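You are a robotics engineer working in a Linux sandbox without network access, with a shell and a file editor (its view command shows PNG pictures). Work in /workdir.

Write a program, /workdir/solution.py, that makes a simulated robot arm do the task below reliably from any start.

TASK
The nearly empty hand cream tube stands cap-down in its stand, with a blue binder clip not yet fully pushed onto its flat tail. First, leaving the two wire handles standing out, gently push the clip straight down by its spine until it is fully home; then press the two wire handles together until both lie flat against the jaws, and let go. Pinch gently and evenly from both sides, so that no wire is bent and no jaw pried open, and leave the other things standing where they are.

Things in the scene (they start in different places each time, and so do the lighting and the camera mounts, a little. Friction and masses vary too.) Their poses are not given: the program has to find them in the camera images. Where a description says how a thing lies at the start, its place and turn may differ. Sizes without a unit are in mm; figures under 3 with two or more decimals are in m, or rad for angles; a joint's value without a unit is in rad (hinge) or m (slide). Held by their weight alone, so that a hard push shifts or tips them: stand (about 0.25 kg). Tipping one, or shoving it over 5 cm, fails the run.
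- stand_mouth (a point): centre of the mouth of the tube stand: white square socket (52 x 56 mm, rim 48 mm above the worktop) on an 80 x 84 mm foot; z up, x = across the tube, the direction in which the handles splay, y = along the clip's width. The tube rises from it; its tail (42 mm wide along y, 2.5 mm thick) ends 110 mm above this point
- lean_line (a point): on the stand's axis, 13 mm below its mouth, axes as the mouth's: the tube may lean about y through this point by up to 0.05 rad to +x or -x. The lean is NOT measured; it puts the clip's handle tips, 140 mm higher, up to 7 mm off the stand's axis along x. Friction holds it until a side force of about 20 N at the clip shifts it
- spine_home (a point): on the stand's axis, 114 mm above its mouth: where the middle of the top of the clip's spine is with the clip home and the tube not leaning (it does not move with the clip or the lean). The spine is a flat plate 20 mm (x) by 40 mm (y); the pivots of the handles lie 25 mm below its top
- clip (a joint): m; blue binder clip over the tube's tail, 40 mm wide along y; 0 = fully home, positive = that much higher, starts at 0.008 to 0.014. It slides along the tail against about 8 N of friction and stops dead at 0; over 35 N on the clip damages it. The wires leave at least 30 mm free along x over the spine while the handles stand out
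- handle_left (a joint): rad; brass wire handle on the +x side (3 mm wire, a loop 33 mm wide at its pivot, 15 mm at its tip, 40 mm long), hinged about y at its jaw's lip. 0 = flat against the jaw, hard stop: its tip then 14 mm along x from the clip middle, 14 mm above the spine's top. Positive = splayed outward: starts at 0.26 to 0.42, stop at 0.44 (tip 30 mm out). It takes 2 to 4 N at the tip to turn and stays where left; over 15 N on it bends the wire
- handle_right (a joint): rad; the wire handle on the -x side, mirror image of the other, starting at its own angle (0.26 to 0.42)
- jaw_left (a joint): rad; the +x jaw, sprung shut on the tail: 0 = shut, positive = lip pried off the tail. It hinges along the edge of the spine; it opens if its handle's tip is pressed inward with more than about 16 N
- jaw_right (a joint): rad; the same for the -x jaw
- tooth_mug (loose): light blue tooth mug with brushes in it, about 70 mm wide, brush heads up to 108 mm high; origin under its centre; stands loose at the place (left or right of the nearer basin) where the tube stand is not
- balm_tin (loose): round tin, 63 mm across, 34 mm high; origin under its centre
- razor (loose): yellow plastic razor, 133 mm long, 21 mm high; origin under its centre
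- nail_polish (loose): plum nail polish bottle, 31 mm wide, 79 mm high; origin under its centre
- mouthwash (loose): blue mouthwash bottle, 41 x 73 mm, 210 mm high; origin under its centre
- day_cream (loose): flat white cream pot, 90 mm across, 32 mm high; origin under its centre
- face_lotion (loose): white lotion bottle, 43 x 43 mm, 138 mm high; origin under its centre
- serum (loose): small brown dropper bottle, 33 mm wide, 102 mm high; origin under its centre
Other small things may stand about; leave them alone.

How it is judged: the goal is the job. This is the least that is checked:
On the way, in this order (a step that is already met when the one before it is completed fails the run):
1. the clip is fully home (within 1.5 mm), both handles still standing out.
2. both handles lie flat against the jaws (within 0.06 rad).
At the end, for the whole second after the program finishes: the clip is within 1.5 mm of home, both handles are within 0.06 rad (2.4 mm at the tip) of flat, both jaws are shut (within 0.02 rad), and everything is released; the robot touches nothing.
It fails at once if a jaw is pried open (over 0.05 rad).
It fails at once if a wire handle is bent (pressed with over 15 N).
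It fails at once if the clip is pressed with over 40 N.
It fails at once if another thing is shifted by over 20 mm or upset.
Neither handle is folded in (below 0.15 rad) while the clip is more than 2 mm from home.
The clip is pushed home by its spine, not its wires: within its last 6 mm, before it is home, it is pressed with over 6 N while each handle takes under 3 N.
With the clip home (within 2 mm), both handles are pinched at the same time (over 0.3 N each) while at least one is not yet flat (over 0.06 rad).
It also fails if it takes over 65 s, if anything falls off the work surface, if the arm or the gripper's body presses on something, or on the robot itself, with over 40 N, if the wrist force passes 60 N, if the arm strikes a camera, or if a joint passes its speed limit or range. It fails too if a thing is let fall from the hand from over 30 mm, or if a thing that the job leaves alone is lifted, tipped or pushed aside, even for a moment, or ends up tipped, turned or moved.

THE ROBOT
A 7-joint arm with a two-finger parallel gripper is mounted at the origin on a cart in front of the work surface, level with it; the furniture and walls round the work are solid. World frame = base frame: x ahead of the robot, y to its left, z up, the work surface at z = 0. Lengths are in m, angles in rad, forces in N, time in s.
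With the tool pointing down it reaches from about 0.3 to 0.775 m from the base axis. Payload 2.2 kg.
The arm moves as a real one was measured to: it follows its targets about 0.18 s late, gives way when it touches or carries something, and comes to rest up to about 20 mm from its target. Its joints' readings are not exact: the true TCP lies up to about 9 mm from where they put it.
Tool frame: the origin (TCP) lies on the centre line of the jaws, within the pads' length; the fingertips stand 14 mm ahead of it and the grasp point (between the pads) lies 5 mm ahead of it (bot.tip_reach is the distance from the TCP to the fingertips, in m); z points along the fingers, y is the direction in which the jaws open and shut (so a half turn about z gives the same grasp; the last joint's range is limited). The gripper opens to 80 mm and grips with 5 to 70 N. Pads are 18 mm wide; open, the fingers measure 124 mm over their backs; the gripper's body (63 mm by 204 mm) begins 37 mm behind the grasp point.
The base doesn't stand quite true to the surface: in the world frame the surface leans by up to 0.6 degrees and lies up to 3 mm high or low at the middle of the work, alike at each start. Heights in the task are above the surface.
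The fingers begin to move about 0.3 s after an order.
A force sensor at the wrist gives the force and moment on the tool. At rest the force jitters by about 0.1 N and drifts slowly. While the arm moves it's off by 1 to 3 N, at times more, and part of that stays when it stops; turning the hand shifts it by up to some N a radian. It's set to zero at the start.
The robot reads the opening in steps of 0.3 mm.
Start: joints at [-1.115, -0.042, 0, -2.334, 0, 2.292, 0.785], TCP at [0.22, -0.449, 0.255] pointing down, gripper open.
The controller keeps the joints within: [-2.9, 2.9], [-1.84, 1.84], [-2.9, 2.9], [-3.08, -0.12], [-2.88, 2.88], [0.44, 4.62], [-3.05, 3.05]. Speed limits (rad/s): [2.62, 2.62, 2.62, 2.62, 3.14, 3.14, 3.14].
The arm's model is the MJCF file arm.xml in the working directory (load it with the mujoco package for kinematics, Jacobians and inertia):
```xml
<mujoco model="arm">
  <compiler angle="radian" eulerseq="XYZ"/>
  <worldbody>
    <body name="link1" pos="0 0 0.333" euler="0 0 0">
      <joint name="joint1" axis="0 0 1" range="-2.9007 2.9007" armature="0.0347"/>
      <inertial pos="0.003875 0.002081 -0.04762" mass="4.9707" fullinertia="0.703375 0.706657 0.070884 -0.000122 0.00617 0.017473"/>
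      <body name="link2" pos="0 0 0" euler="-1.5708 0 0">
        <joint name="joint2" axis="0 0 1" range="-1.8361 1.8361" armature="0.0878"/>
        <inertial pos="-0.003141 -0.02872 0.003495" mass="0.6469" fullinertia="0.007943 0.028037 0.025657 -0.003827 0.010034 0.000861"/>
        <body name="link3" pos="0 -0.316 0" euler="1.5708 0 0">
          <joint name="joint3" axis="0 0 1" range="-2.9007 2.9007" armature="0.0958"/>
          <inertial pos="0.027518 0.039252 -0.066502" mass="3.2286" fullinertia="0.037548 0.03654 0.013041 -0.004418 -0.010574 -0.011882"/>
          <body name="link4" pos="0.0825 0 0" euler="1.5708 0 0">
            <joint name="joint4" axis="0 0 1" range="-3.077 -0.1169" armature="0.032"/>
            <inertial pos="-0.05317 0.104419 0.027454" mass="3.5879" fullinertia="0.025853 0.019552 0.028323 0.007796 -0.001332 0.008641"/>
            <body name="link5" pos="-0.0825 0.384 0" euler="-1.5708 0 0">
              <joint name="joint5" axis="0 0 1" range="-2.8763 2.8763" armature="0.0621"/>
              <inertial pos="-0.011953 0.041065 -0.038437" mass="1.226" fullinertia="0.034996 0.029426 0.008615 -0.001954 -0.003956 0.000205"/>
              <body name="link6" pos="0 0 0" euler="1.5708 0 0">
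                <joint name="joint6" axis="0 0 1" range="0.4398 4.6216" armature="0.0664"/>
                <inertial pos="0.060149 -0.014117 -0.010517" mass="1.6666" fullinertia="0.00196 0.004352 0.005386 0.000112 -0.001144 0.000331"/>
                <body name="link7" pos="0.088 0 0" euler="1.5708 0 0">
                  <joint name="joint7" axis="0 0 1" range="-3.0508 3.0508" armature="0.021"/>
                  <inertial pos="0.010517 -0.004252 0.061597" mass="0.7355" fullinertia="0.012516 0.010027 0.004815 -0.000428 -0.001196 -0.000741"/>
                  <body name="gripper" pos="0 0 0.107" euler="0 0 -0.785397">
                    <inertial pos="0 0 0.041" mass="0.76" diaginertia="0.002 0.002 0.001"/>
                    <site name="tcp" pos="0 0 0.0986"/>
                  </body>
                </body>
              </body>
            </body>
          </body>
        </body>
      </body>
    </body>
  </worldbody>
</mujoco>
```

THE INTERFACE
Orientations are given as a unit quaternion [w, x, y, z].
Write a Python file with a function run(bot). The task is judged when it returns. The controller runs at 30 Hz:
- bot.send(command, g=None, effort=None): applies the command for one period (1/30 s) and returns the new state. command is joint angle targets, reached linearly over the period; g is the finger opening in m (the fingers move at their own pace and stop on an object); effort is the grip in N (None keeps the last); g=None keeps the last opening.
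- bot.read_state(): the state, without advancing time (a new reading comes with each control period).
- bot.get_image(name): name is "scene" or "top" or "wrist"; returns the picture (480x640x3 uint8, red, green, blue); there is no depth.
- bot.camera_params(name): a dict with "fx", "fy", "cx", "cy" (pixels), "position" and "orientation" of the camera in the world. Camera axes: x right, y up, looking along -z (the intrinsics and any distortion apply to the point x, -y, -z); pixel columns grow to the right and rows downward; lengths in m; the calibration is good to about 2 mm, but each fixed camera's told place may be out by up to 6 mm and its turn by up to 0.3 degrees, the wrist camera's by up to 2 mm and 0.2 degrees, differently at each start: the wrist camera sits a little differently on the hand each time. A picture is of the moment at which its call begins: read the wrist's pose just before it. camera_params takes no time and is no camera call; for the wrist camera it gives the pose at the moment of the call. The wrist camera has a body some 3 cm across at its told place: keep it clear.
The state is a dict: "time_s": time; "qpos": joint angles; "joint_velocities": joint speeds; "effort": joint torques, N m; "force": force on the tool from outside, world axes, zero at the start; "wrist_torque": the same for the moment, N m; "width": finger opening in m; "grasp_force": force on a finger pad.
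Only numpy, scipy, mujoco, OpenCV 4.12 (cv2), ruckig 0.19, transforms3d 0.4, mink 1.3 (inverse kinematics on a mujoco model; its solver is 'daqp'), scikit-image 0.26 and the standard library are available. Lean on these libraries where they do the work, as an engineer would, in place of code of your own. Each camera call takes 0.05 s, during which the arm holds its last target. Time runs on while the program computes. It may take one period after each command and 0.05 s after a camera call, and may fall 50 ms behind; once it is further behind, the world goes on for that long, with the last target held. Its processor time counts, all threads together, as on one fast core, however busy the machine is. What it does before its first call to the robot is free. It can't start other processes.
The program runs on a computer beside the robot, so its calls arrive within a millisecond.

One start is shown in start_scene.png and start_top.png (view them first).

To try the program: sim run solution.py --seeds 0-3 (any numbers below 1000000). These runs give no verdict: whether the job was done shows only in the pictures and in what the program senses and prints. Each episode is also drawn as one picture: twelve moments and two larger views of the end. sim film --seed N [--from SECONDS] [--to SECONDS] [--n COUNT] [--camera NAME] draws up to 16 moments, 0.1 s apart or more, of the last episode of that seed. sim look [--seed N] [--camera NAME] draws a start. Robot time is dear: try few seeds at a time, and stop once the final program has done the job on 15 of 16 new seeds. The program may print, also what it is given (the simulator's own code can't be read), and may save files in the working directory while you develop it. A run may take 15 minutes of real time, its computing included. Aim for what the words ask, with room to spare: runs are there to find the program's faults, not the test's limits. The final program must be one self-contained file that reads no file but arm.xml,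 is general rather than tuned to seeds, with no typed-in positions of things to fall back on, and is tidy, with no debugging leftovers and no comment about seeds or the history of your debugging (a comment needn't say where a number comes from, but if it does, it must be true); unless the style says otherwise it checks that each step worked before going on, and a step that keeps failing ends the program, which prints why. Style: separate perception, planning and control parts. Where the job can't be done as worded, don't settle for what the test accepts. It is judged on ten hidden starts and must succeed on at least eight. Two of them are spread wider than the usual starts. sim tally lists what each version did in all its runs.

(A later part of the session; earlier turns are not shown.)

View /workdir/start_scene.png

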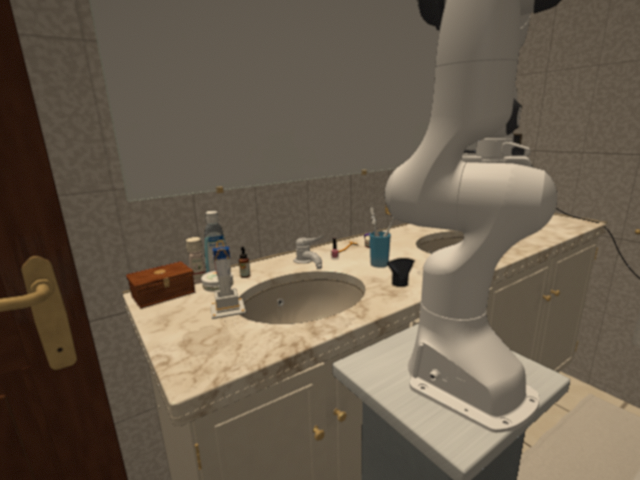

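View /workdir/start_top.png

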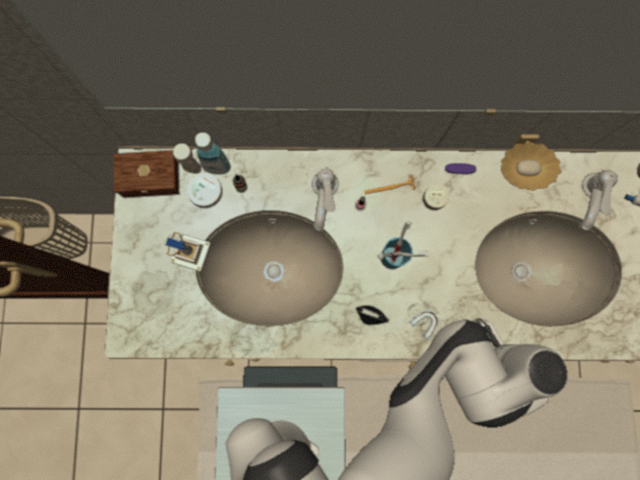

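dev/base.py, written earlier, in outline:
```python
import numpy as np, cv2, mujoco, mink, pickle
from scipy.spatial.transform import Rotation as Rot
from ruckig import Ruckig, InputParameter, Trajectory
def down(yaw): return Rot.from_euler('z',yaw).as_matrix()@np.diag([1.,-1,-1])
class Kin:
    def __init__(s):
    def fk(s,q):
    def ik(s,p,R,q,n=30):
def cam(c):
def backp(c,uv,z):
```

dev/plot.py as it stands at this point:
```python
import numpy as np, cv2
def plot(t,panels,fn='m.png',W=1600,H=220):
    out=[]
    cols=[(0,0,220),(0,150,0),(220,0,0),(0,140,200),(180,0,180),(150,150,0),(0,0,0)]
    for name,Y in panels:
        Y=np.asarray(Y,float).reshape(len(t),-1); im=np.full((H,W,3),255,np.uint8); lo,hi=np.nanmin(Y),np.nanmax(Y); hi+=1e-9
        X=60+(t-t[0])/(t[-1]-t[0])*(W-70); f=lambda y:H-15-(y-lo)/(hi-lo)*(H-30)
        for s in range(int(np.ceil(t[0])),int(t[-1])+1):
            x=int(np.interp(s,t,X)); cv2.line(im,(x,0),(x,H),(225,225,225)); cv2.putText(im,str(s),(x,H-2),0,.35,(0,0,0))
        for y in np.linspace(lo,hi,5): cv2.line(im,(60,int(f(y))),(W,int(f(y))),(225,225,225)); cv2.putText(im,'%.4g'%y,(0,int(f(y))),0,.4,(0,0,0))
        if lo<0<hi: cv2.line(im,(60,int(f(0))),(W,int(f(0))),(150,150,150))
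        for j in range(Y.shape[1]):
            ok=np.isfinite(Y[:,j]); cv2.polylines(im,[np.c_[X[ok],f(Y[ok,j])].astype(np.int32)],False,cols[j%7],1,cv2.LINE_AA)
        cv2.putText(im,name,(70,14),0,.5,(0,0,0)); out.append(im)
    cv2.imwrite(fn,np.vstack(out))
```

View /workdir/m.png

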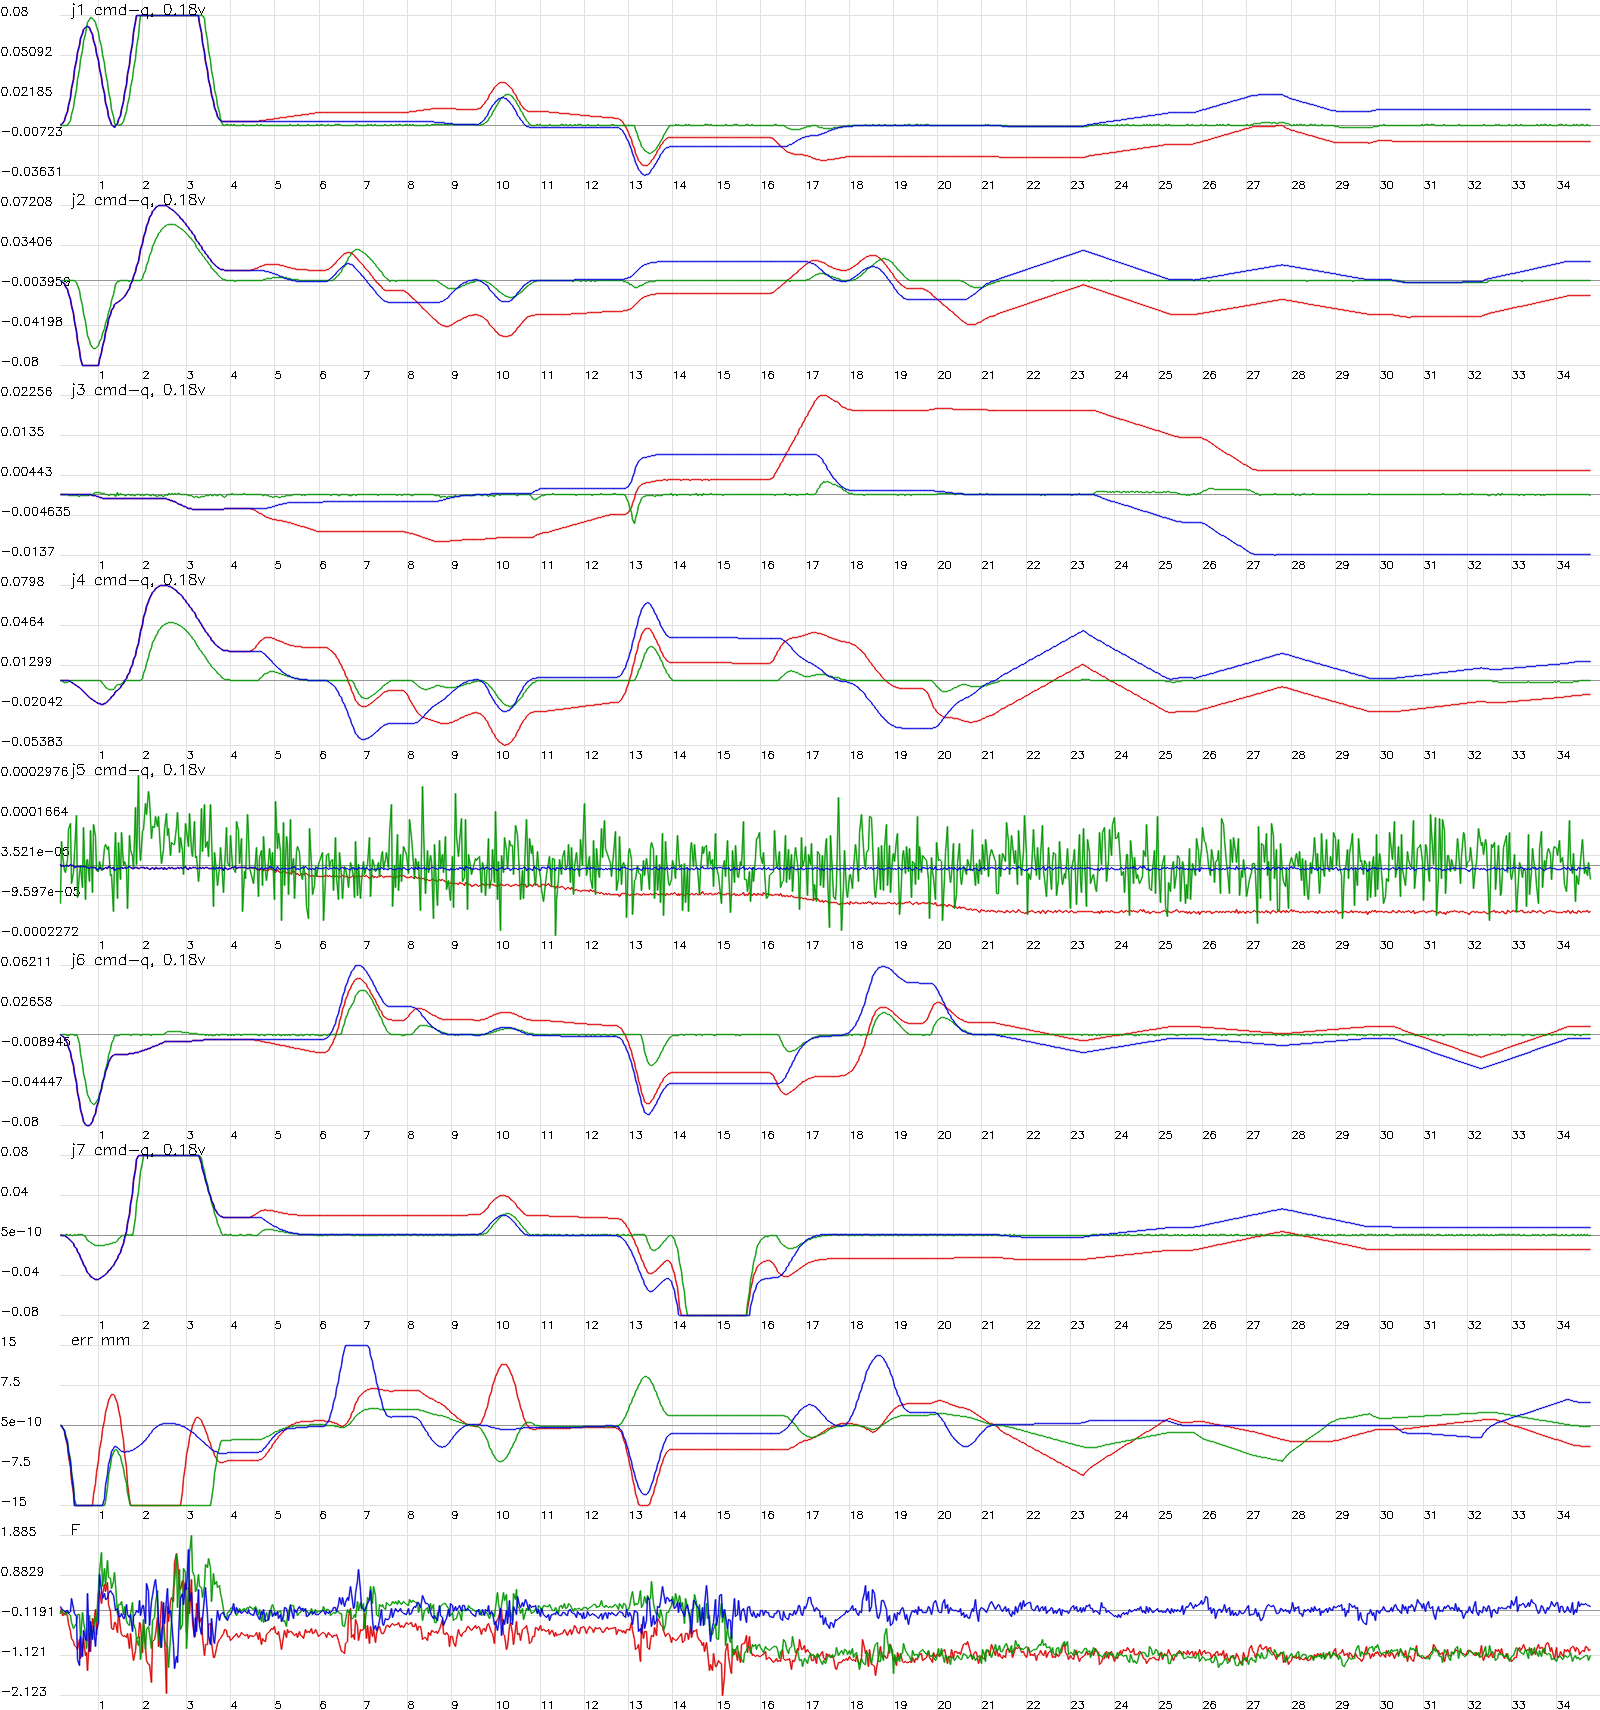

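```bash
cd /workdir; cat > dev/a2.py <<'E'
from base import *; from plot import plot
log,shots=pickle.load(open('dev/p1.pkl','rb')); m=mujoco.MjModel.from_xml_path('arm.xml'); d=mujoco.MjData(m)
t=np.array([l[2]['time_s'] for l in log]); u=np.array([l[0]+l[1] for l in log]); q=np.array([l[2]['qpos'] for l in log]); v=np.array([l[2]['joint_velocities'] for l in log]); ef=np.array([l[2]['effort'] for l in log])
acc=np.gradient(v,t,axis=0); Js=[];tau=[];ma=[]
for i in range(len(t)):
    d.qpos[:]=q[i]; d.qvel[:]=v[i]; mujoco.mj_forward(m,d); J=np.zeros((6,7)); mujoco.mj_jacSite(m,d,J[:3],J[3:],0); Js.append(J); tau.append(ef[i]-d.qfrc_bias); r=np.zeros(7); mujoco.mj_mulM(m,d,r,acc[i]); ma.append(r)
Js=np.array(Js);tau=np.array(tau);ma=np.array(ma)
def basis(J,e): return np.c_[np.diag(e),J[:3].T@J[:3]@e,J[3:].T@J[3:]@e]
for dl in [0,.5,1,1.5,2]:
    ud=np.array([np.interp(t-dl*DT,t,u[:,j]) for j in range(7)]).T
    A=np.vstack([np.c_[basis(Js[i],ud[i]-q[i]),basis(Js[i],-v[i]),np.eye(7)] for i in range(len(t))]); x,res,*_=np.linalg.lstsq(A,tau.ravel(),rcond=None)
    r=(A@x).reshape(-1,7); print(dl,np.round(x,1).tolist(),np.round((r-tau).std(0),3))
plot(t,[(f'j{j+1}',np.c_[tau[:,j],r[:,j],tau[:,j]-ma[:,j],(v[:,j]*20).clip(-1,1)]) for j in range(7)])
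E
python dev/a2.py
```

View /workdir/m.png

```text
0 [36.2, 40.1, 49.8, 25.8, 668.1, 26.6, 14.8, 259.9, 7.0, 6.2, 7.0, -0.4, 5.6, 26.5, 4.3, 2.5, 37.4, 1.4, -0.3, -0.3, -0.3, 0.3, 0.1, 0.1, 0.0] [0.204 0.207 0.152 0.169 0.103 0.108 0.11 ]
0.5 [38.4, 40.3, 49.0, 24.9, 491.4, 27.0, 14.3, 288.9, 8.6, 6.0, 6.7, 0.9, 5.3, 25.5, 4.2, 2.2, 37.9, 1.5, -0.3, -0.2, -0.2, 0.2, 0.1, 0.0, 0.0] [0.169 0.166 0.132 0.149 0.094 0.106 0.082]
1 [40.9, 40.4, 47.9, 23.8, 298.2, 27.3, 13.4, 319.6, 10.3, 5.7, 6.4, 2.0, 4.9, 24.2, 4.0, 1.9, 37.7, 1.7, -0.3, -0.1, -0.2, 0.1, 0.0, 0.0, 0.0] [0.13  0.125 0.113 0.137 0.084 0.111 0.054]
1.5 [42.9, 40.5, 47.0, 22.9, 143.0, 27.4, 12.5, 344.9, 11.8, 5.3, 6.1, 2.6, 4.6, 22.7, 3.7, 1.5, 35.8, 1.7, -0.2, 0.0, -0.2, 0.0, 0.0, -0.0, 0.0] [0.104 0.094 0.103 0.135 0.076 0.12  0.031]
2 [44.7, 40.7, 46.1, 21.9, 8.4, 27.6, 11.6, 368.0, 13.1, 4.7, 5.8, 2.9, 4.3, 20.7, 3.4, 1.2, 33.0, 1.7, -0.2, 0.1, -0.2, -0.0, 0.0, -0.0, 0.0] [0.107 0.08  0.111 0.143 0.069 0.132 0.016]
```

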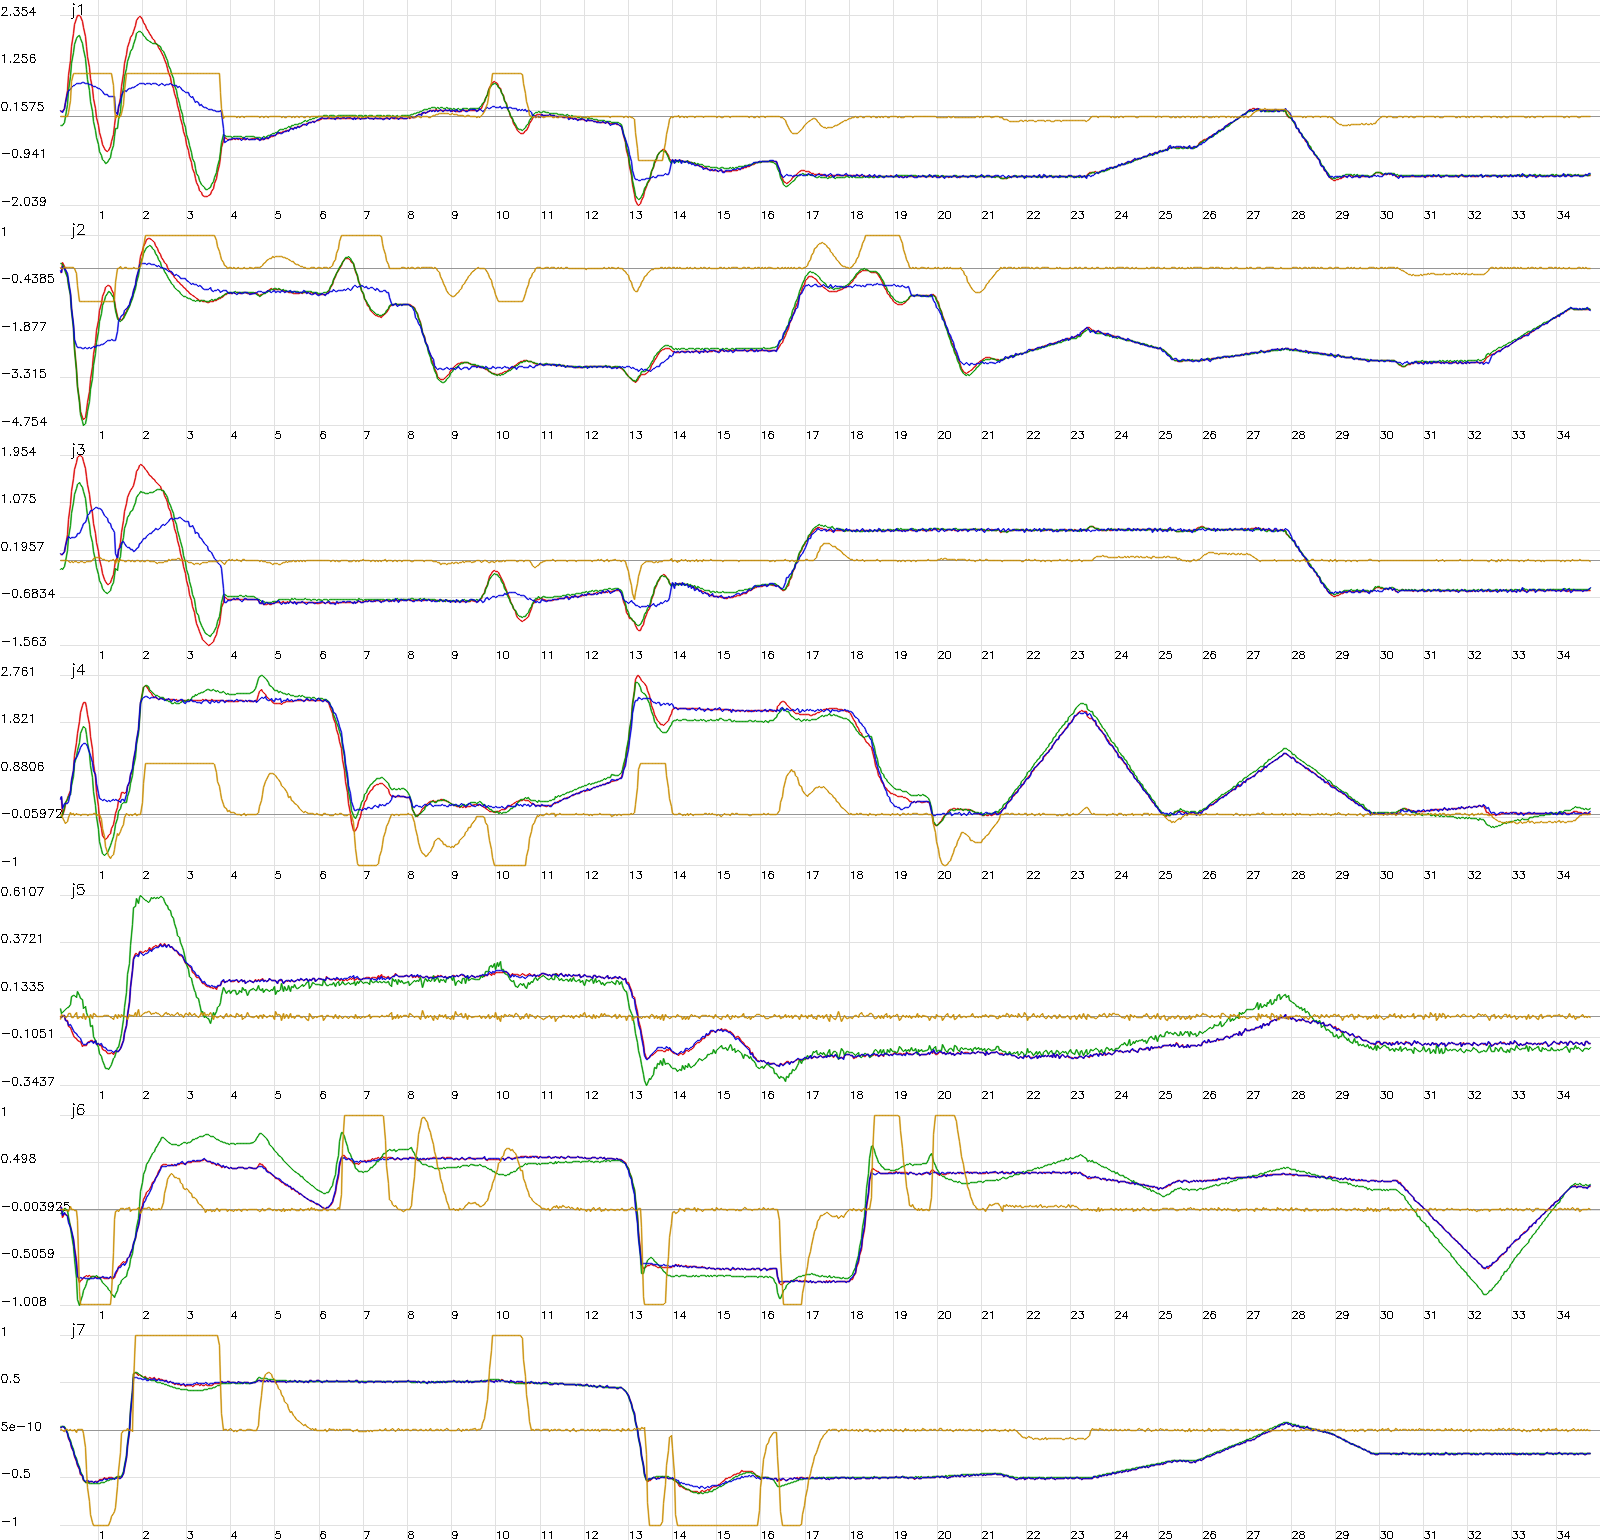

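```bash
cd /workdir; cat > dev/a3.py <<'E'
from base import *; from plot import plot
log,shots=pickle.load(open('dev/p1.pkl','rb')); m=mujoco.MjModel.from_xml_path('arm.xml'); d=mujoco.MjData(m)
t=np.array([l[2]['time_s'] for l in log]); u=np.array([l[0]+l[1] for l in log]); q=np.array([l[2]['qpos'] for l in log]); v=np.array([l[2]['joint_velocities'] for l in log]); ef=np.array([l[2]['effort'] for l in log])
acc=np.gradient(v,t,axis=0)
def basis(J,e): return np.c_[np.diag(e),J[:3].T@J[:3]@e,J[3:].T@J[3:]@e]
for off in [0,.05,.0986]:
  Js=[];tau=[];ma=[]
  for i in range(len(t)):
    d.qpos[:]=q[i]; d.qvel[:]=v[i]; mujoco.mj_forward(m,d); J=np.zeros((6,7)); mujoco.mj_jac(m,d,J[:3],J[3:],d.site_xpos[0]-off*d.site_xmat[0].reshape(3,3)[:,2],8); Js.append(J); tau.append(ef[i]-d.qfrc_bias); r=np.zeros(7); mujoco.mj_mulM(m,d,r,acc[i]); ma.append(r)
  Js=np.array(Js);tau=np.array(tau);ma=np.array(ma)
  for dl in [1,1.5,2,2.5]:
    ud=np.array([np.interp(t-dl*DT,t,u[:,j]) for j in range(7)]).T
    A=np.vstack([np.c_[basis(Js[i],ud[i]-q[i]),basis(Js[i],-v[i]),np.eye(7)] for i in range(len(t))]); x,res,*_=np.linalg.lstsq(A,tau.ravel(),rcond=None)
    r=(A@x).reshape(-1,7); print(off,dl,np.round(x,1).tolist(),np.round((r-tau).std(0),3))
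f=tau-ma
for j in range(7):
    k=t>4
    a=f[k&(v[:,j]>0.003),j]; b=f[k&(v[:,j]<-0.003),j]
    if len(a) and len(b): print(j,np.median(a),np.median(b))
E
python dev/a3.py
```

```text
0 1 [40.9, 40.4, 47.9, 23.8, 298.2, 27.3, 13.4, 319.6, 10.3, 5.7, 6.4, 2.0, 4.9, 24.2, 4.0, 1.9, 37.7, 1.7, -0.3, -0.1, -0.2, 0.1, 0.0, 0.0, 0.0] [0.13  0.125 0.113 0.137 0.084 0.111 0.054]
0 1.5 [42.9, 40.5, 47.0, 22.9, 143.0, 27.4, 12.5, 344.9, 11.8, 5.3, 6.1, 2.6, 4.6, 22.7, 3.7, 1.5, 35.8, 1.7, -0.2, 0.0, -0.2, 0.0, 0.0, -0.0, 0.0] [0.104 0.094 0.103 0.135 0.076 0.12  0.031]
0 2 [44.7, 40.7, 46.1, 21.9, 8.4, 27.6, 11.6, 368.0, 13.1, 4.7, 5.8, 2.9, 4.3, 20.7, 3.4, 1.2, 33.0, 1.7, -0.2, 0.1, -0.2, -0.0, 0.0, -0.0, 0.0] [0.107 0.08  0.111 0.143 0.069 0.132 0.016]
0 2.5 [45.7, 41.0, 45.6, 21.3, -64.4, 27.7, 10.9, 382.8, 13.9, 4.0, 5.4, 2.5, 3.9, 18.9, 3.1, 1.0, 28.5, 1.5, -0.2, 0.2, -0.1, -0.1, 0.0, -0.0, 0.0] [0.137 0.091 0.131 0.155 0.065 0.14  0.024]
0.05 1 [40.0, 35.3, 48.0, 24.6, 408.6, 26.1, 11.9, 339.3, 12.2, 5.6, 5.9, 3.5, 4.9, 12.9, 3.4, 1.6, 40.2, 2.0, -0.3, -0.1, -0.2, 0.1, 0.0, -0.0, 0.0] [0.131 0.121 0.107 0.098 0.053 0.061 0.05 ]
0.05 1.5 [42.1, 34.9, 46.9, 23.6, 209.0, 26.1, 10.6, 369.2, 14.1, 5.2, 5.6, 4.4, 4.5, 12.3, 3.1, 1.3, 38.6, 2.0, -0.2, 0.1, -0.2, -0.0, 0.0, -0.0, 0.0] [0.096 0.088 0.089 0.086 0.045 0.062 0.026]
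0.05 2 [44.1, 34.5, 45.8, 22.6, 23.9, 26.0, 9.3, 397.4, 15.8, 4.7, 5.3, 5.0, 4.1, 11.3, 2.8, 0.9, 35.9, 2.0, -0.2, 0.2, -0.1, -0.1, 0.0, -0.1, 0.0] [0.085 0.076 0.086 0.091 0.041 0.071 0.01 ]
0.05 2.5 [45.3, 34.4, 45.1, 21.9, -87.4, 26.0, 8.4, 416.1, 16.9, 4.0, 5.0, 4.9, 3.8, 10.3, 2.4, 0.7, 31.3, 1.9, -0.2, 0.3, -0.1, -0.2, 0.0, -0.1, 0.0] [0.111 0.09  0.103 0.106 0.041 0.08  0.024]
0.0986 1 [39.2, 30.0, 48.2, 26.3, 612.5, 24.0, 10.6, 350.9, 13.6, 5.5, 5.2, 4.1, 4.9, 1.0, 2.7, 1.4, 41.8, 2.2, -0.3, -0.1, -0.2, 0.1, 0.1, -0.0, 0.0] [0.133 0.122 0.11  0.084 0.031 0.046 0.048]
0.0986 1.5 [41.4, 28.8, 47.0, 25.4, 382.9, 23.7, 9.1, 384.2, 15.8, 5.1, 4.9, 5.4, 4.5, 1.2, 2.3, 1.1, 40.3, 2.3, -0.2, 0.1, -0.2, -0.0, 0.0, -0.1, 0.0] [0.095 0.088 0.085 0.063 0.021 0.029 0.025]
0.0986 2 [43.5, 27.8, 45.7, 24.5, 160.9, 23.3, 7.5, 416.5, 18.0, 4.6, 4.7, 6.3, 4.1, 1.2, 1.9, 0.7, 37.8, 2.3, -0.2, 0.2, -0.1, -0.1, 0.0, -0.1, 0.0] [0.075 0.076 0.073 0.064 0.02  0.024 0.014]
0.0986 2.5 [44.8, 27.2, 44.9, 23.8, 19.4, 23.1, 6.3, 438.5, 19.4, 4.0, 4.4, 6.4, 3.7, 1.1, 1.6, 0.5, 33.2, 2.1, -0.2, 0.3, -0.1, -0.2, 0.0, -0.1, 0.0] [0.096 0.091 0.086 0.081 0.027 0.03  0.028]
0 0.16458278555174938 -1.372533207046266
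1 -0.5736746587378159 -2.9115426840454477
2 0.5696151026124113 -0.7747053962547921
3 2.173858888189739 0.048475236422709816
5 0.5271380425750662 -0.7554983758766505
6 0.511421204159509 -0.5122246560996976
```

```bash
cd /workdir; python -c "
import cv2,numpy as np
a=cv2.imread('dev/p1_e1.png')[200:450,90:370]; b=cv2.imread('dev/p1_c1.png')[70:320,100:380]
cv2.imwrite('m.png',cv2.resize(np.hstack([a,b]),None,fx=3.5,fy=3.5,interpolation=cv2.INTER_NEAREST))
im=cv2.imread('dev/p1_c1.png')[...,::-1]; print(im[190,140:150],im[190,300:310],im[145:155,230],im[300:314,225])"
```

View /workdir/m.png

```text
[[174 162 136]
 [176 164 138]
 [176 163 138]
 [175 164 136]
 [134 129 119]
 [ 54  79 110]
 [ 26  74 116]
 [ 28  79 123]
 [ 27  78 124]
 [ 31  79 126]] [[ 31  78 123]
 [ 30  77 121]
 [ 27  71 115]
 [ 30  66 102]
 [ 27  56  90]
 [ 46  63  79]
 [140 134 120]
 [162 154 134]
 [163 154 134]
 [162 154 134]] [[ 83  78  68]
 [ 59  56  42]
 [ 41  46  15]
 [ 38  41  16]
 [ 38  43  39]
 [ 19  44  73]
 [ 22  54  89]
 [ 31  66 103]
 [ 28  73 115]
 [ 31  78 122]] [[115 100  67]
 [ 82  59  14]
 [106  76  20]
 [122  91  26]
 [134 101  29]
 [147 112  34]
 [157 122  34]
 [161 133  39]
 [163 136  44]
 [163 129  40]
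 [159 123  34]
 [157 123  52]
 [157 138  99]
 [169 156 130]]
```

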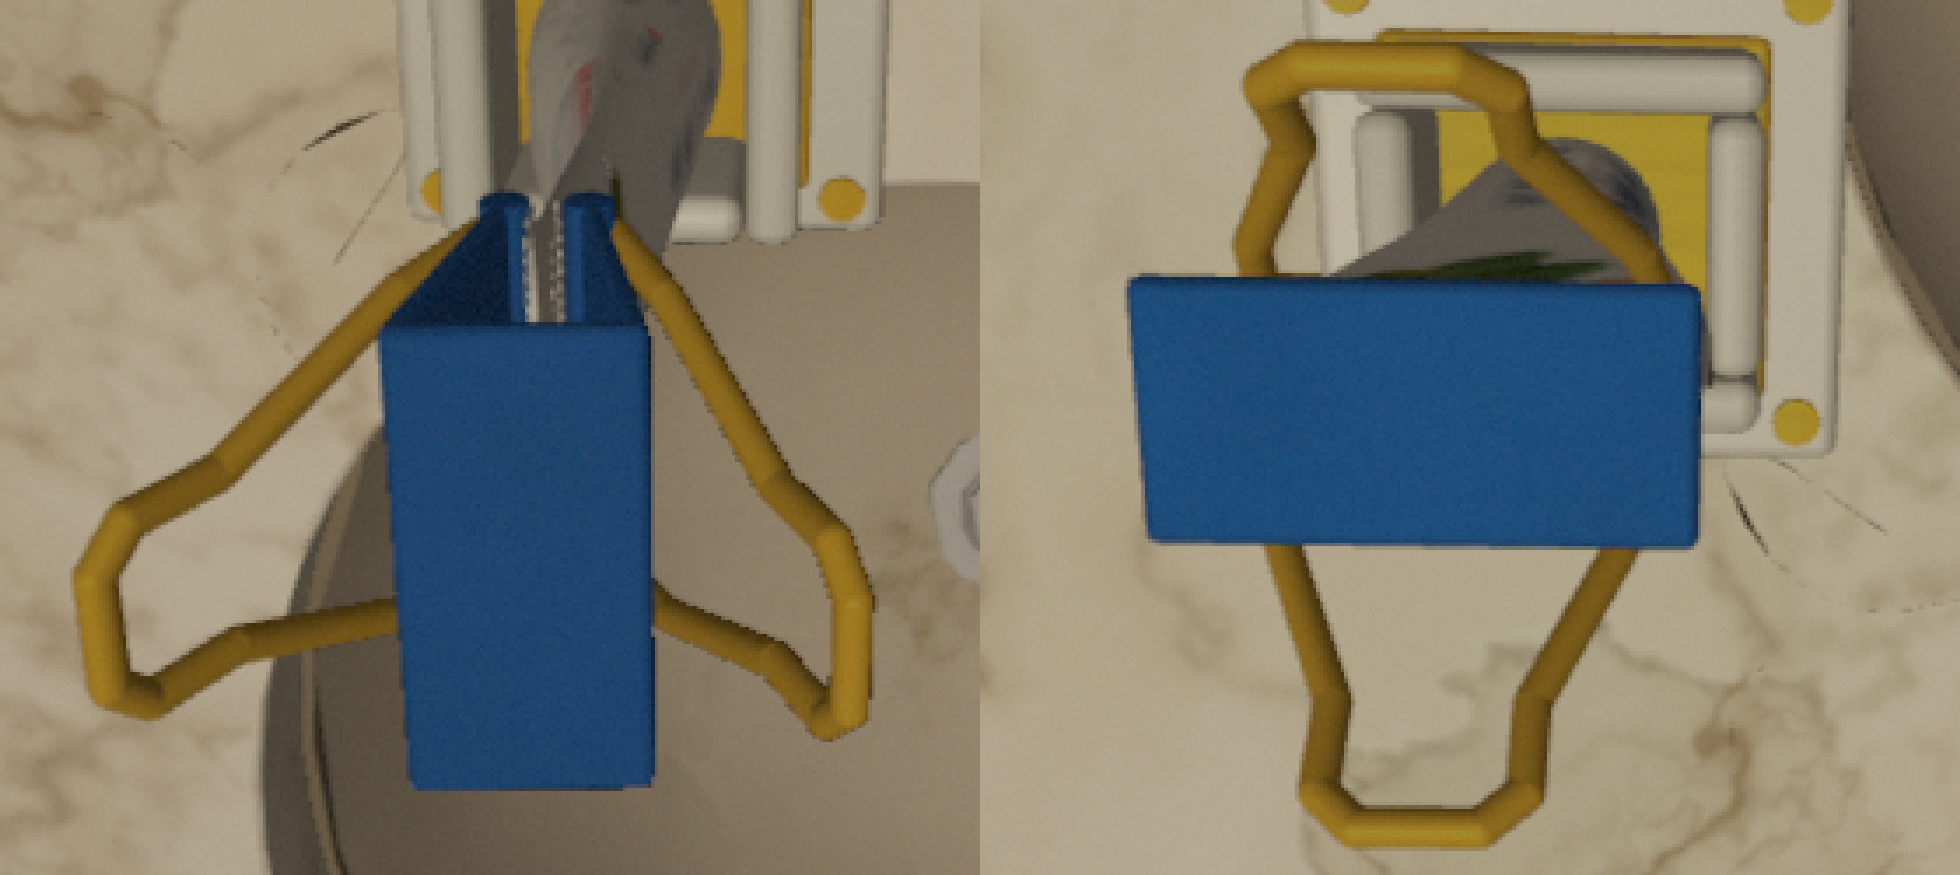

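```bash
cd /workdir; cat > dev/a4.py <<'E'
from base import *
from scipy.optimize import least_squares
log,shots=pickle.load(open('dev/p1.pkl','rb'))
shots=[s for s in shots if s[0]!='start']
def proj(c,P):
    p,R=cam(c); X=(P-p)@R; return X[:,:2]/X[:,2:]*c['fx']+[c['cx'],c['cy']]
th=np.arange(72)*np.pi/36; D=np.c_[np.cos(th),np.sin(th)]
def sup(im):
    f=cv2.GaussianBlur(im.astype(np.float32),(0,0),0.7); b=(f[...,2]-f[...,0])/(f[...,2]+f[...,0]+10)
    k,l,st,_=cv2.connectedComponentsWithStats((b>0.2).astype(np.uint8)); i=1+st[1:,4].argmax(); v,u=np.nonzero(l==i); return (np.c_[u,v]@D.T).max(0)
def verts(g):
    return np.array([[sx*a,sy*b,z] for a,b,z in [(g[0],g[1],0),(g[0],g[1],-g[2]),(g[3],g[4],-g[5])] for sx in(-1,1) for sy in(-1,1)])*1e-3
def place(x,V): return x[:3]+Rot.from_euler('ZY',x[3:5]).apply(V)
S=[sup(s[3]) for s in shots]
def res(x,g,i): return (proj(shots[i][1],place(x,verts(g)))@D.T).max(0)-S[i]
g0=np.array([10,20,1.5,5,20,26.]); x0=np.array([.5115,.2594,.173,-.588,0])
def allres(z):
    return np.concatenate([res(np.r_[z[8+4*i:12+4*i],z[6]],np.r_[z[0],20,z[2:6]],i) for i in range(len(shots))])
r=least_squares(allres,np.r_[g0,0,0,np.tile(x0[:4],len(shots))],loss='soft_l1',x_scale='jac'); print(np.round(r.x[:8],3)); g=np.r_[r.x[0],20,r.x[2:6]]
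for G in (g,g0):
  for i,s in enumerate(shots):
    r=least_squares(lambda x:np.r_[res(x,G,i),x[4]*20],x0,loss='soft_l1',x_scale=[1e-3]*3+[.02,.02]); print(s[0],np.round(r.x*1e3,1),np.round(r.fun.std(),2),np.round(abs(r.fun).max(),1))
E
python dev/a4.py
```

```text
[9.33400e+00 3.95844e+02 4.46000e-01 5.14500e+00 1.98540e+01 2.71170e+01
 4.70000e-02 1.55802e+02]
a0 [ 512.1  263.4  170.5 -602.9   44.2] 0.29 0.9
a1 [ 511.8  263.8  169.6 -604.5   43.1] 0.34 1.1
b0 [ 510.9  262.4  173.8 -601.1   47.6] 0.5 1.5
b1 [ 511.   262.5  173.9 -600.3   43. ] 0.46 1.7
c0 [ 511.4  260.8  174.9 -601.2   51.6] 0.34 1.0
c1 [ 511.4  260.7  175.  -602.4   62.6] 0.37 1.3
d0 [ 513.   258.9  173.6 -608.6   44. ] 0.35 0.9
d1 [ 513.1  258.9  173.4 -607.2   49.2] 0.36 1.0
e0 [ 512.6  258.7  174.8 -607.8   49.9] 0.39 1.0
e1 [ 512.8  258.8  175.2 -608.7   43.6] 0.39 1.2
a0 [ 511.6  264.2  167.5 -596.3   25.7] 0.57 1.9
a1 [ 511.2  264.6  166.7 -599.    26. ] 0.56 1.7
b0 [ 510.6  262.8  172.7 -599.6   28.7] 0.7 2.1
b1 [ 510.7  262.9  172.6 -596.5   24.5] 0.68 1.8
c0 [ 511.   261.9  172.  -598.7  -19.3] 0.93 2.7
c1 [ 511.   261.8  172.3 -599.1  -18.8] 0.88 2.4
d0 [ 512.5  258.5  171.4 -612.7   39.3] 1.12 2.6
d1 [ 512.6  258.6  171.4 -613.4   43.9] 1.09 3.0
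e0 [ 512.5  258.5  173.8 -621.3   56.4] 1.23 4.3
e1 [ 512.6  258.6  174.1 -617.8   45.2] 1.31 4.2
```

```bash
cd /workdir; cat > dev/a5.py <<'E'
exec(open('dev/a4.py').read().split('def sup')[0])
from skimage.measure import find_contours
def sup(im):
    f=cv2.GaussianBlur(im.astype(np.float32),(0,0),0.7); b=(f[...,2]-f[...,0])/(f[...,2]+f[...,0]+10)
    c=max(find_contours(b,0.13),key=len); return (c[:,::-1]@D.T).max(0)
def verts(g):
    return np.array([[sx*a,sy*b,z] for a,b,z in [(g[0],g[1],0),(g[2],g[3],-g[4]),(g[5],g[6],-g[7])] for sx in(-1,1) for sy in(-1,1)])*1e-3
def place(x,V): return x[:3]+Rot.from_euler('ZY',x[3:5]).apply(V)
S=[sup(s[3]) for s in shots]
def res(x,g,i,off=np.zeros(3)): return (proj(shots[i][1],place(x,verts(g))-cam(shots[i][1])[1]@off)@D.T).max(0)-S[i]+g[8]
g0=np.array([9.5,19.7,10,20,1.,5,20,27.,0]); x0=np.array([.5115,.2594,.173,-.588,0.04])
def allres(z):
    return np.concatenate([res(np.r_[z[9:14]]+np.r_[z[17+4*i:21+4*i],0]*[1e-3,1e-3,1e-3,1e-2,0],z[:9],i,z[14:17]) for i in range(len(shots))]+[z[17:]*3,(z[:9]-g0)*1,z[14:17]*300])
r=least_squares(allres,np.r_[g0,x0,np.zeros(3+4*len(shots))],loss='soft_l1',x_scale='jac'); print(np.round(r.x[:9],2),np.round(r.x[9:17]*1e3,1)); print(np.round(r.x[17:].reshape(-1,4),2)); g=r.x[:9]
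for i,s in enumerate(shots):
    r=least_squares(lambda x:np.r_[res(x,g,i),x[4]*20],x0,loss='soft_l1',x_scale=[1e-3]*3+[.02,.02]); print(s[0],np.round(r.x*1e3,1),np.round(r.fun.std(),2),np.round(abs(r.fun).max(),1))
E
python dev/a5.py
```

```text
[ 8.84 19.58  9.35 18.88  0.13  5.05 19.33 26.57 -0.05] [ 5.137e+02  2.614e+02  1.790e+02 -6.054e+02  4.700e+01 -1.400e+00
 -1.000e-01 -1.000e-01]
[[ 1.13  0.45 -0.13  0.03]
 [ 1.17  0.68 -0.18  0.04]
 [ 0.03  0.1  -0.52  0.14]
 [-0.04 -0.05 -0.41  0.15]
 [-1.03 -0.67  0.23  0.21]
 [-1.04 -0.69  0.27  0.25]
 [ 0.02  0.04  0.22 -0.24]
 [ 0.28  0.11  0.2  -0.14]
 [-0.1  -0.05 -0.08 -0.21]
 [-0.13 -0.11  0.15 -0.29]]
a0 [ 513.9  260.8  178.5 -604.5   45.5] 0.23 0.9
a1 [ 513.8  261.2  178.2 -603.9   44.7] 0.24 0.9
b0 [ 512.7  260.5  178.3 -601.8   45.8] 0.46 1.6
b1 [ 512.7  260.3  178.4 -601.9   44.5] 0.4 1.5
c0 [ 511.8  259.5  179.3 -602.5   66.2] 0.24 1.3
c1 [ 511.8  259.5  179.3 -601.9   65.7] 0.24 1.3
d0 [ 514.8  260.6  179.4 -608.9   37.2] 0.3 1.0
d1 [ 515.2  260.7  179.5 -608.3   44.8] 0.28 0.9
e0 [ 514.7  260.4  178.8 -608.7   46.5] 0.24 0.9
e1 [ 514.7  260.4  179.2 -609.7   45.4] 0.24 0.9
```

```bash
cd /workdir; cat > dev/fake.py <<'E'
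import numpy as np, mujoco
class Fake:
    tip_reach=0.0136
    def __init__(s,q,fs=1.0,seed=0,delay=0.035):
        x=open('/workdir/arm.xml').read().replace('<worldbody>','<option timestep="0.001" gravity="0 0 0" noslip_iterations="5"/><worldbody>')
        s.m=mujoco.MjModel.from_xml_string(x); s.d=mujoco.MjData(s.m); s.d.qpos[:]=q; s.rng=np.random.default_rng(seed)
        s.m.dof_frictionloss[:]=np.array([.77,1.17,.67,1.06,.8,.6,.51])*fs*s.rng.uniform(.85,1.15,7); s.off=np.array([-.6,-1.75,-.1,1.1,0,-.1,0])
        s.m.dof_solimp[:,:2]=.9999; s.m.dof_solref[:,0]=.002
        s.T=[-1,0.];s.U=[np.array(q),np.array(q)]; s.delay=delay; s.F=np.zeros(3); s.ext=None; s.log=[]; mujoco.mj_forward(s.m,s.d)
    def read_state(s): return dict(time_s=s.d.time,qpos=s.d.qpos+s.rng.normal(0,1e-5,7),joint_velocities=s.d.qvel+s.rng.normal(0,4e-4,7),force=s.F+s.rng.normal(0,.1,3),width=0.,grasp_force=0.)
    def send(s,u,g=None,effort=None):
        m,d=s.m,s.d; s.T.append(d.time+1/30); s.U.append(np.array(u)); T=s.T[-6:];U=np.array(s.U[-6:]); J=np.zeros((6,7));Jt=np.zeros((3,7))
        while d.time<T[-1]-5e-4:
            ud=np.array([np.interp(d.time-s.delay,T,U[:,j]) for j in range(7)]); mujoco.mj_jacBody(m,d,J[:3],J[3:],8); mujoco.mj_jacSite(m,d,Jt,None,0)
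            K=np.diag([40,30,50,25,35,25,10.])+J.T@np.diag([400]*3+[15]*3)@J; D=np.diag([4,6,5,5,3,2,1.])+J.T@np.diag([37]*3+[2]*3)@J
            if s.ext: s.F=s.ext(d.site_xpos[0],Jt@d.qvel)
            d.qfrc_applied[:]=K@(ud-d.qpos)-D@d.qvel-s.off+d.qfrc_bias+Jt.T@s.F; mujoco.mj_step(m,d)
        s.log.append((d.time,d.site_xpos[0].copy(),s.F.copy()))
        return s.read_state()
E
cat > dev/s1.py <<'E'
from base import *; from fake import Fake; from plot import plot
import sys
K=Kin(); FR=np.array([.77,1.17,.67,1.06,.6,.6,.51])
def stiff(q):
    K.c.update(q); J=np.zeros((6,7)); mujoco.mj_jacBody(K.m,K.c.data,J[:3],J[3:],8)
    return np.diag([40,30,50,25,35,25,10.])+J.T@np.diag([400]*3+[15]*3)@J, np.diag([4,6,5,5,3,2,1.])+J.T@np.diag([37]*3+[2]*3)@J
def trial(ki,fc,eps,lam,fs,seed,kp=0):
    p0=np.array([.51,.26,.26]); R=down(-.6); qd=K.ik(p0,R,np.array([.4,0,0,-2.3,0,2.3,1.5])); b=Fake(qd+.005,fs,seed); s=b.read_state(); I=np.zeros(7); ref=[];hist=[qd]*3
    segs=[((0,0,0),1.5),((.005,.004,-.04),1.2),((0,0,0),1.),((0,0,-.02),2),((0,0,0),.7),((0,0,.005),3),((.002,-.002,0),1),((-.002,.002,0),1),((0,0,.04),1),((0,0,0),1)]
    for dlt,T in segs:
        for t in np.linspace(0,1,int(T*30)+1)[1:]:
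            p=p0+np.array(dlt)*(3*t*t-2*t**3); q1=K.ik(p,R,qd,3); v=(q1-qd)/DT; qd=q1
            Kq,D=stiff(s['qpos']); e=hist[-2]-s['qpos']; hist.append(qd)
            I+=ki*DT*Kq@e
            tau=I+D@v+fc*FR*np.clip((v+lam*e)/eps,-1,1)+kp*Kq@e
            s=b.send(qd+np.linalg.solve(Kq,tau)); ref.append(K.fk(hist[-2])[0])
        p0=p
    E=(np.array([l[1] for l in b.log])-ref)*1e3; return np.array([l[0] for l in b.log]),E
P=[]
for a in [(3,0,1,0),(3,.8,.003,3),(3,.8,.006,3),(4,.7,.004,2),(2,.8,.01,5),(3,.8,.003,1),(3,1,.01,3)]:
    o=[]
    for fs in (.7,1,1.3):
        t,E=trial(*a,fs,1); o.append((round(E[45:].std(),2),round(abs(E[45:]).max(),2)))
        if fs==1: P.append((str(a),E.clip(-4,4)))
    print(a,o)
plot(t,P)
E
python dev/s1.py | sed 's/np.float64//g'
```

View /workdir/m.png

```text
(3, 0, 1, 0) [((1.41), (6.67)), ((1.75), (7.5)), ((1.78), (7.4))]
(3, 0.8, 0.003, 3) [((0.58), (3.48)), ((0.93), (5.03)), ((1.21), (7.06))]
(3, 0.8, 0.006, 3) [((0.67), (3.45)), ((0.98), (5.58)), ((1.21), (7.09))]
(4, 0.7, 0.004, 2) [((0.71), (4.02)), ((1.11), (5.78)), ((1.38), (7.17))]
(2, 0.8, 0.01, 5) [((0.62), (3.29)), ((0.87), (4.98)), ((1.16), (6.49))]
(3, 0.8, 0.003, 1) [((0.73), (3.45)), ((0.98), (5.94)), ((1.24), (7.05))]
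(3, 1, 0.01, 3) [((0.7), (3.26)), ((0.84), (5.05)), ((1.07), (6.57))]
```

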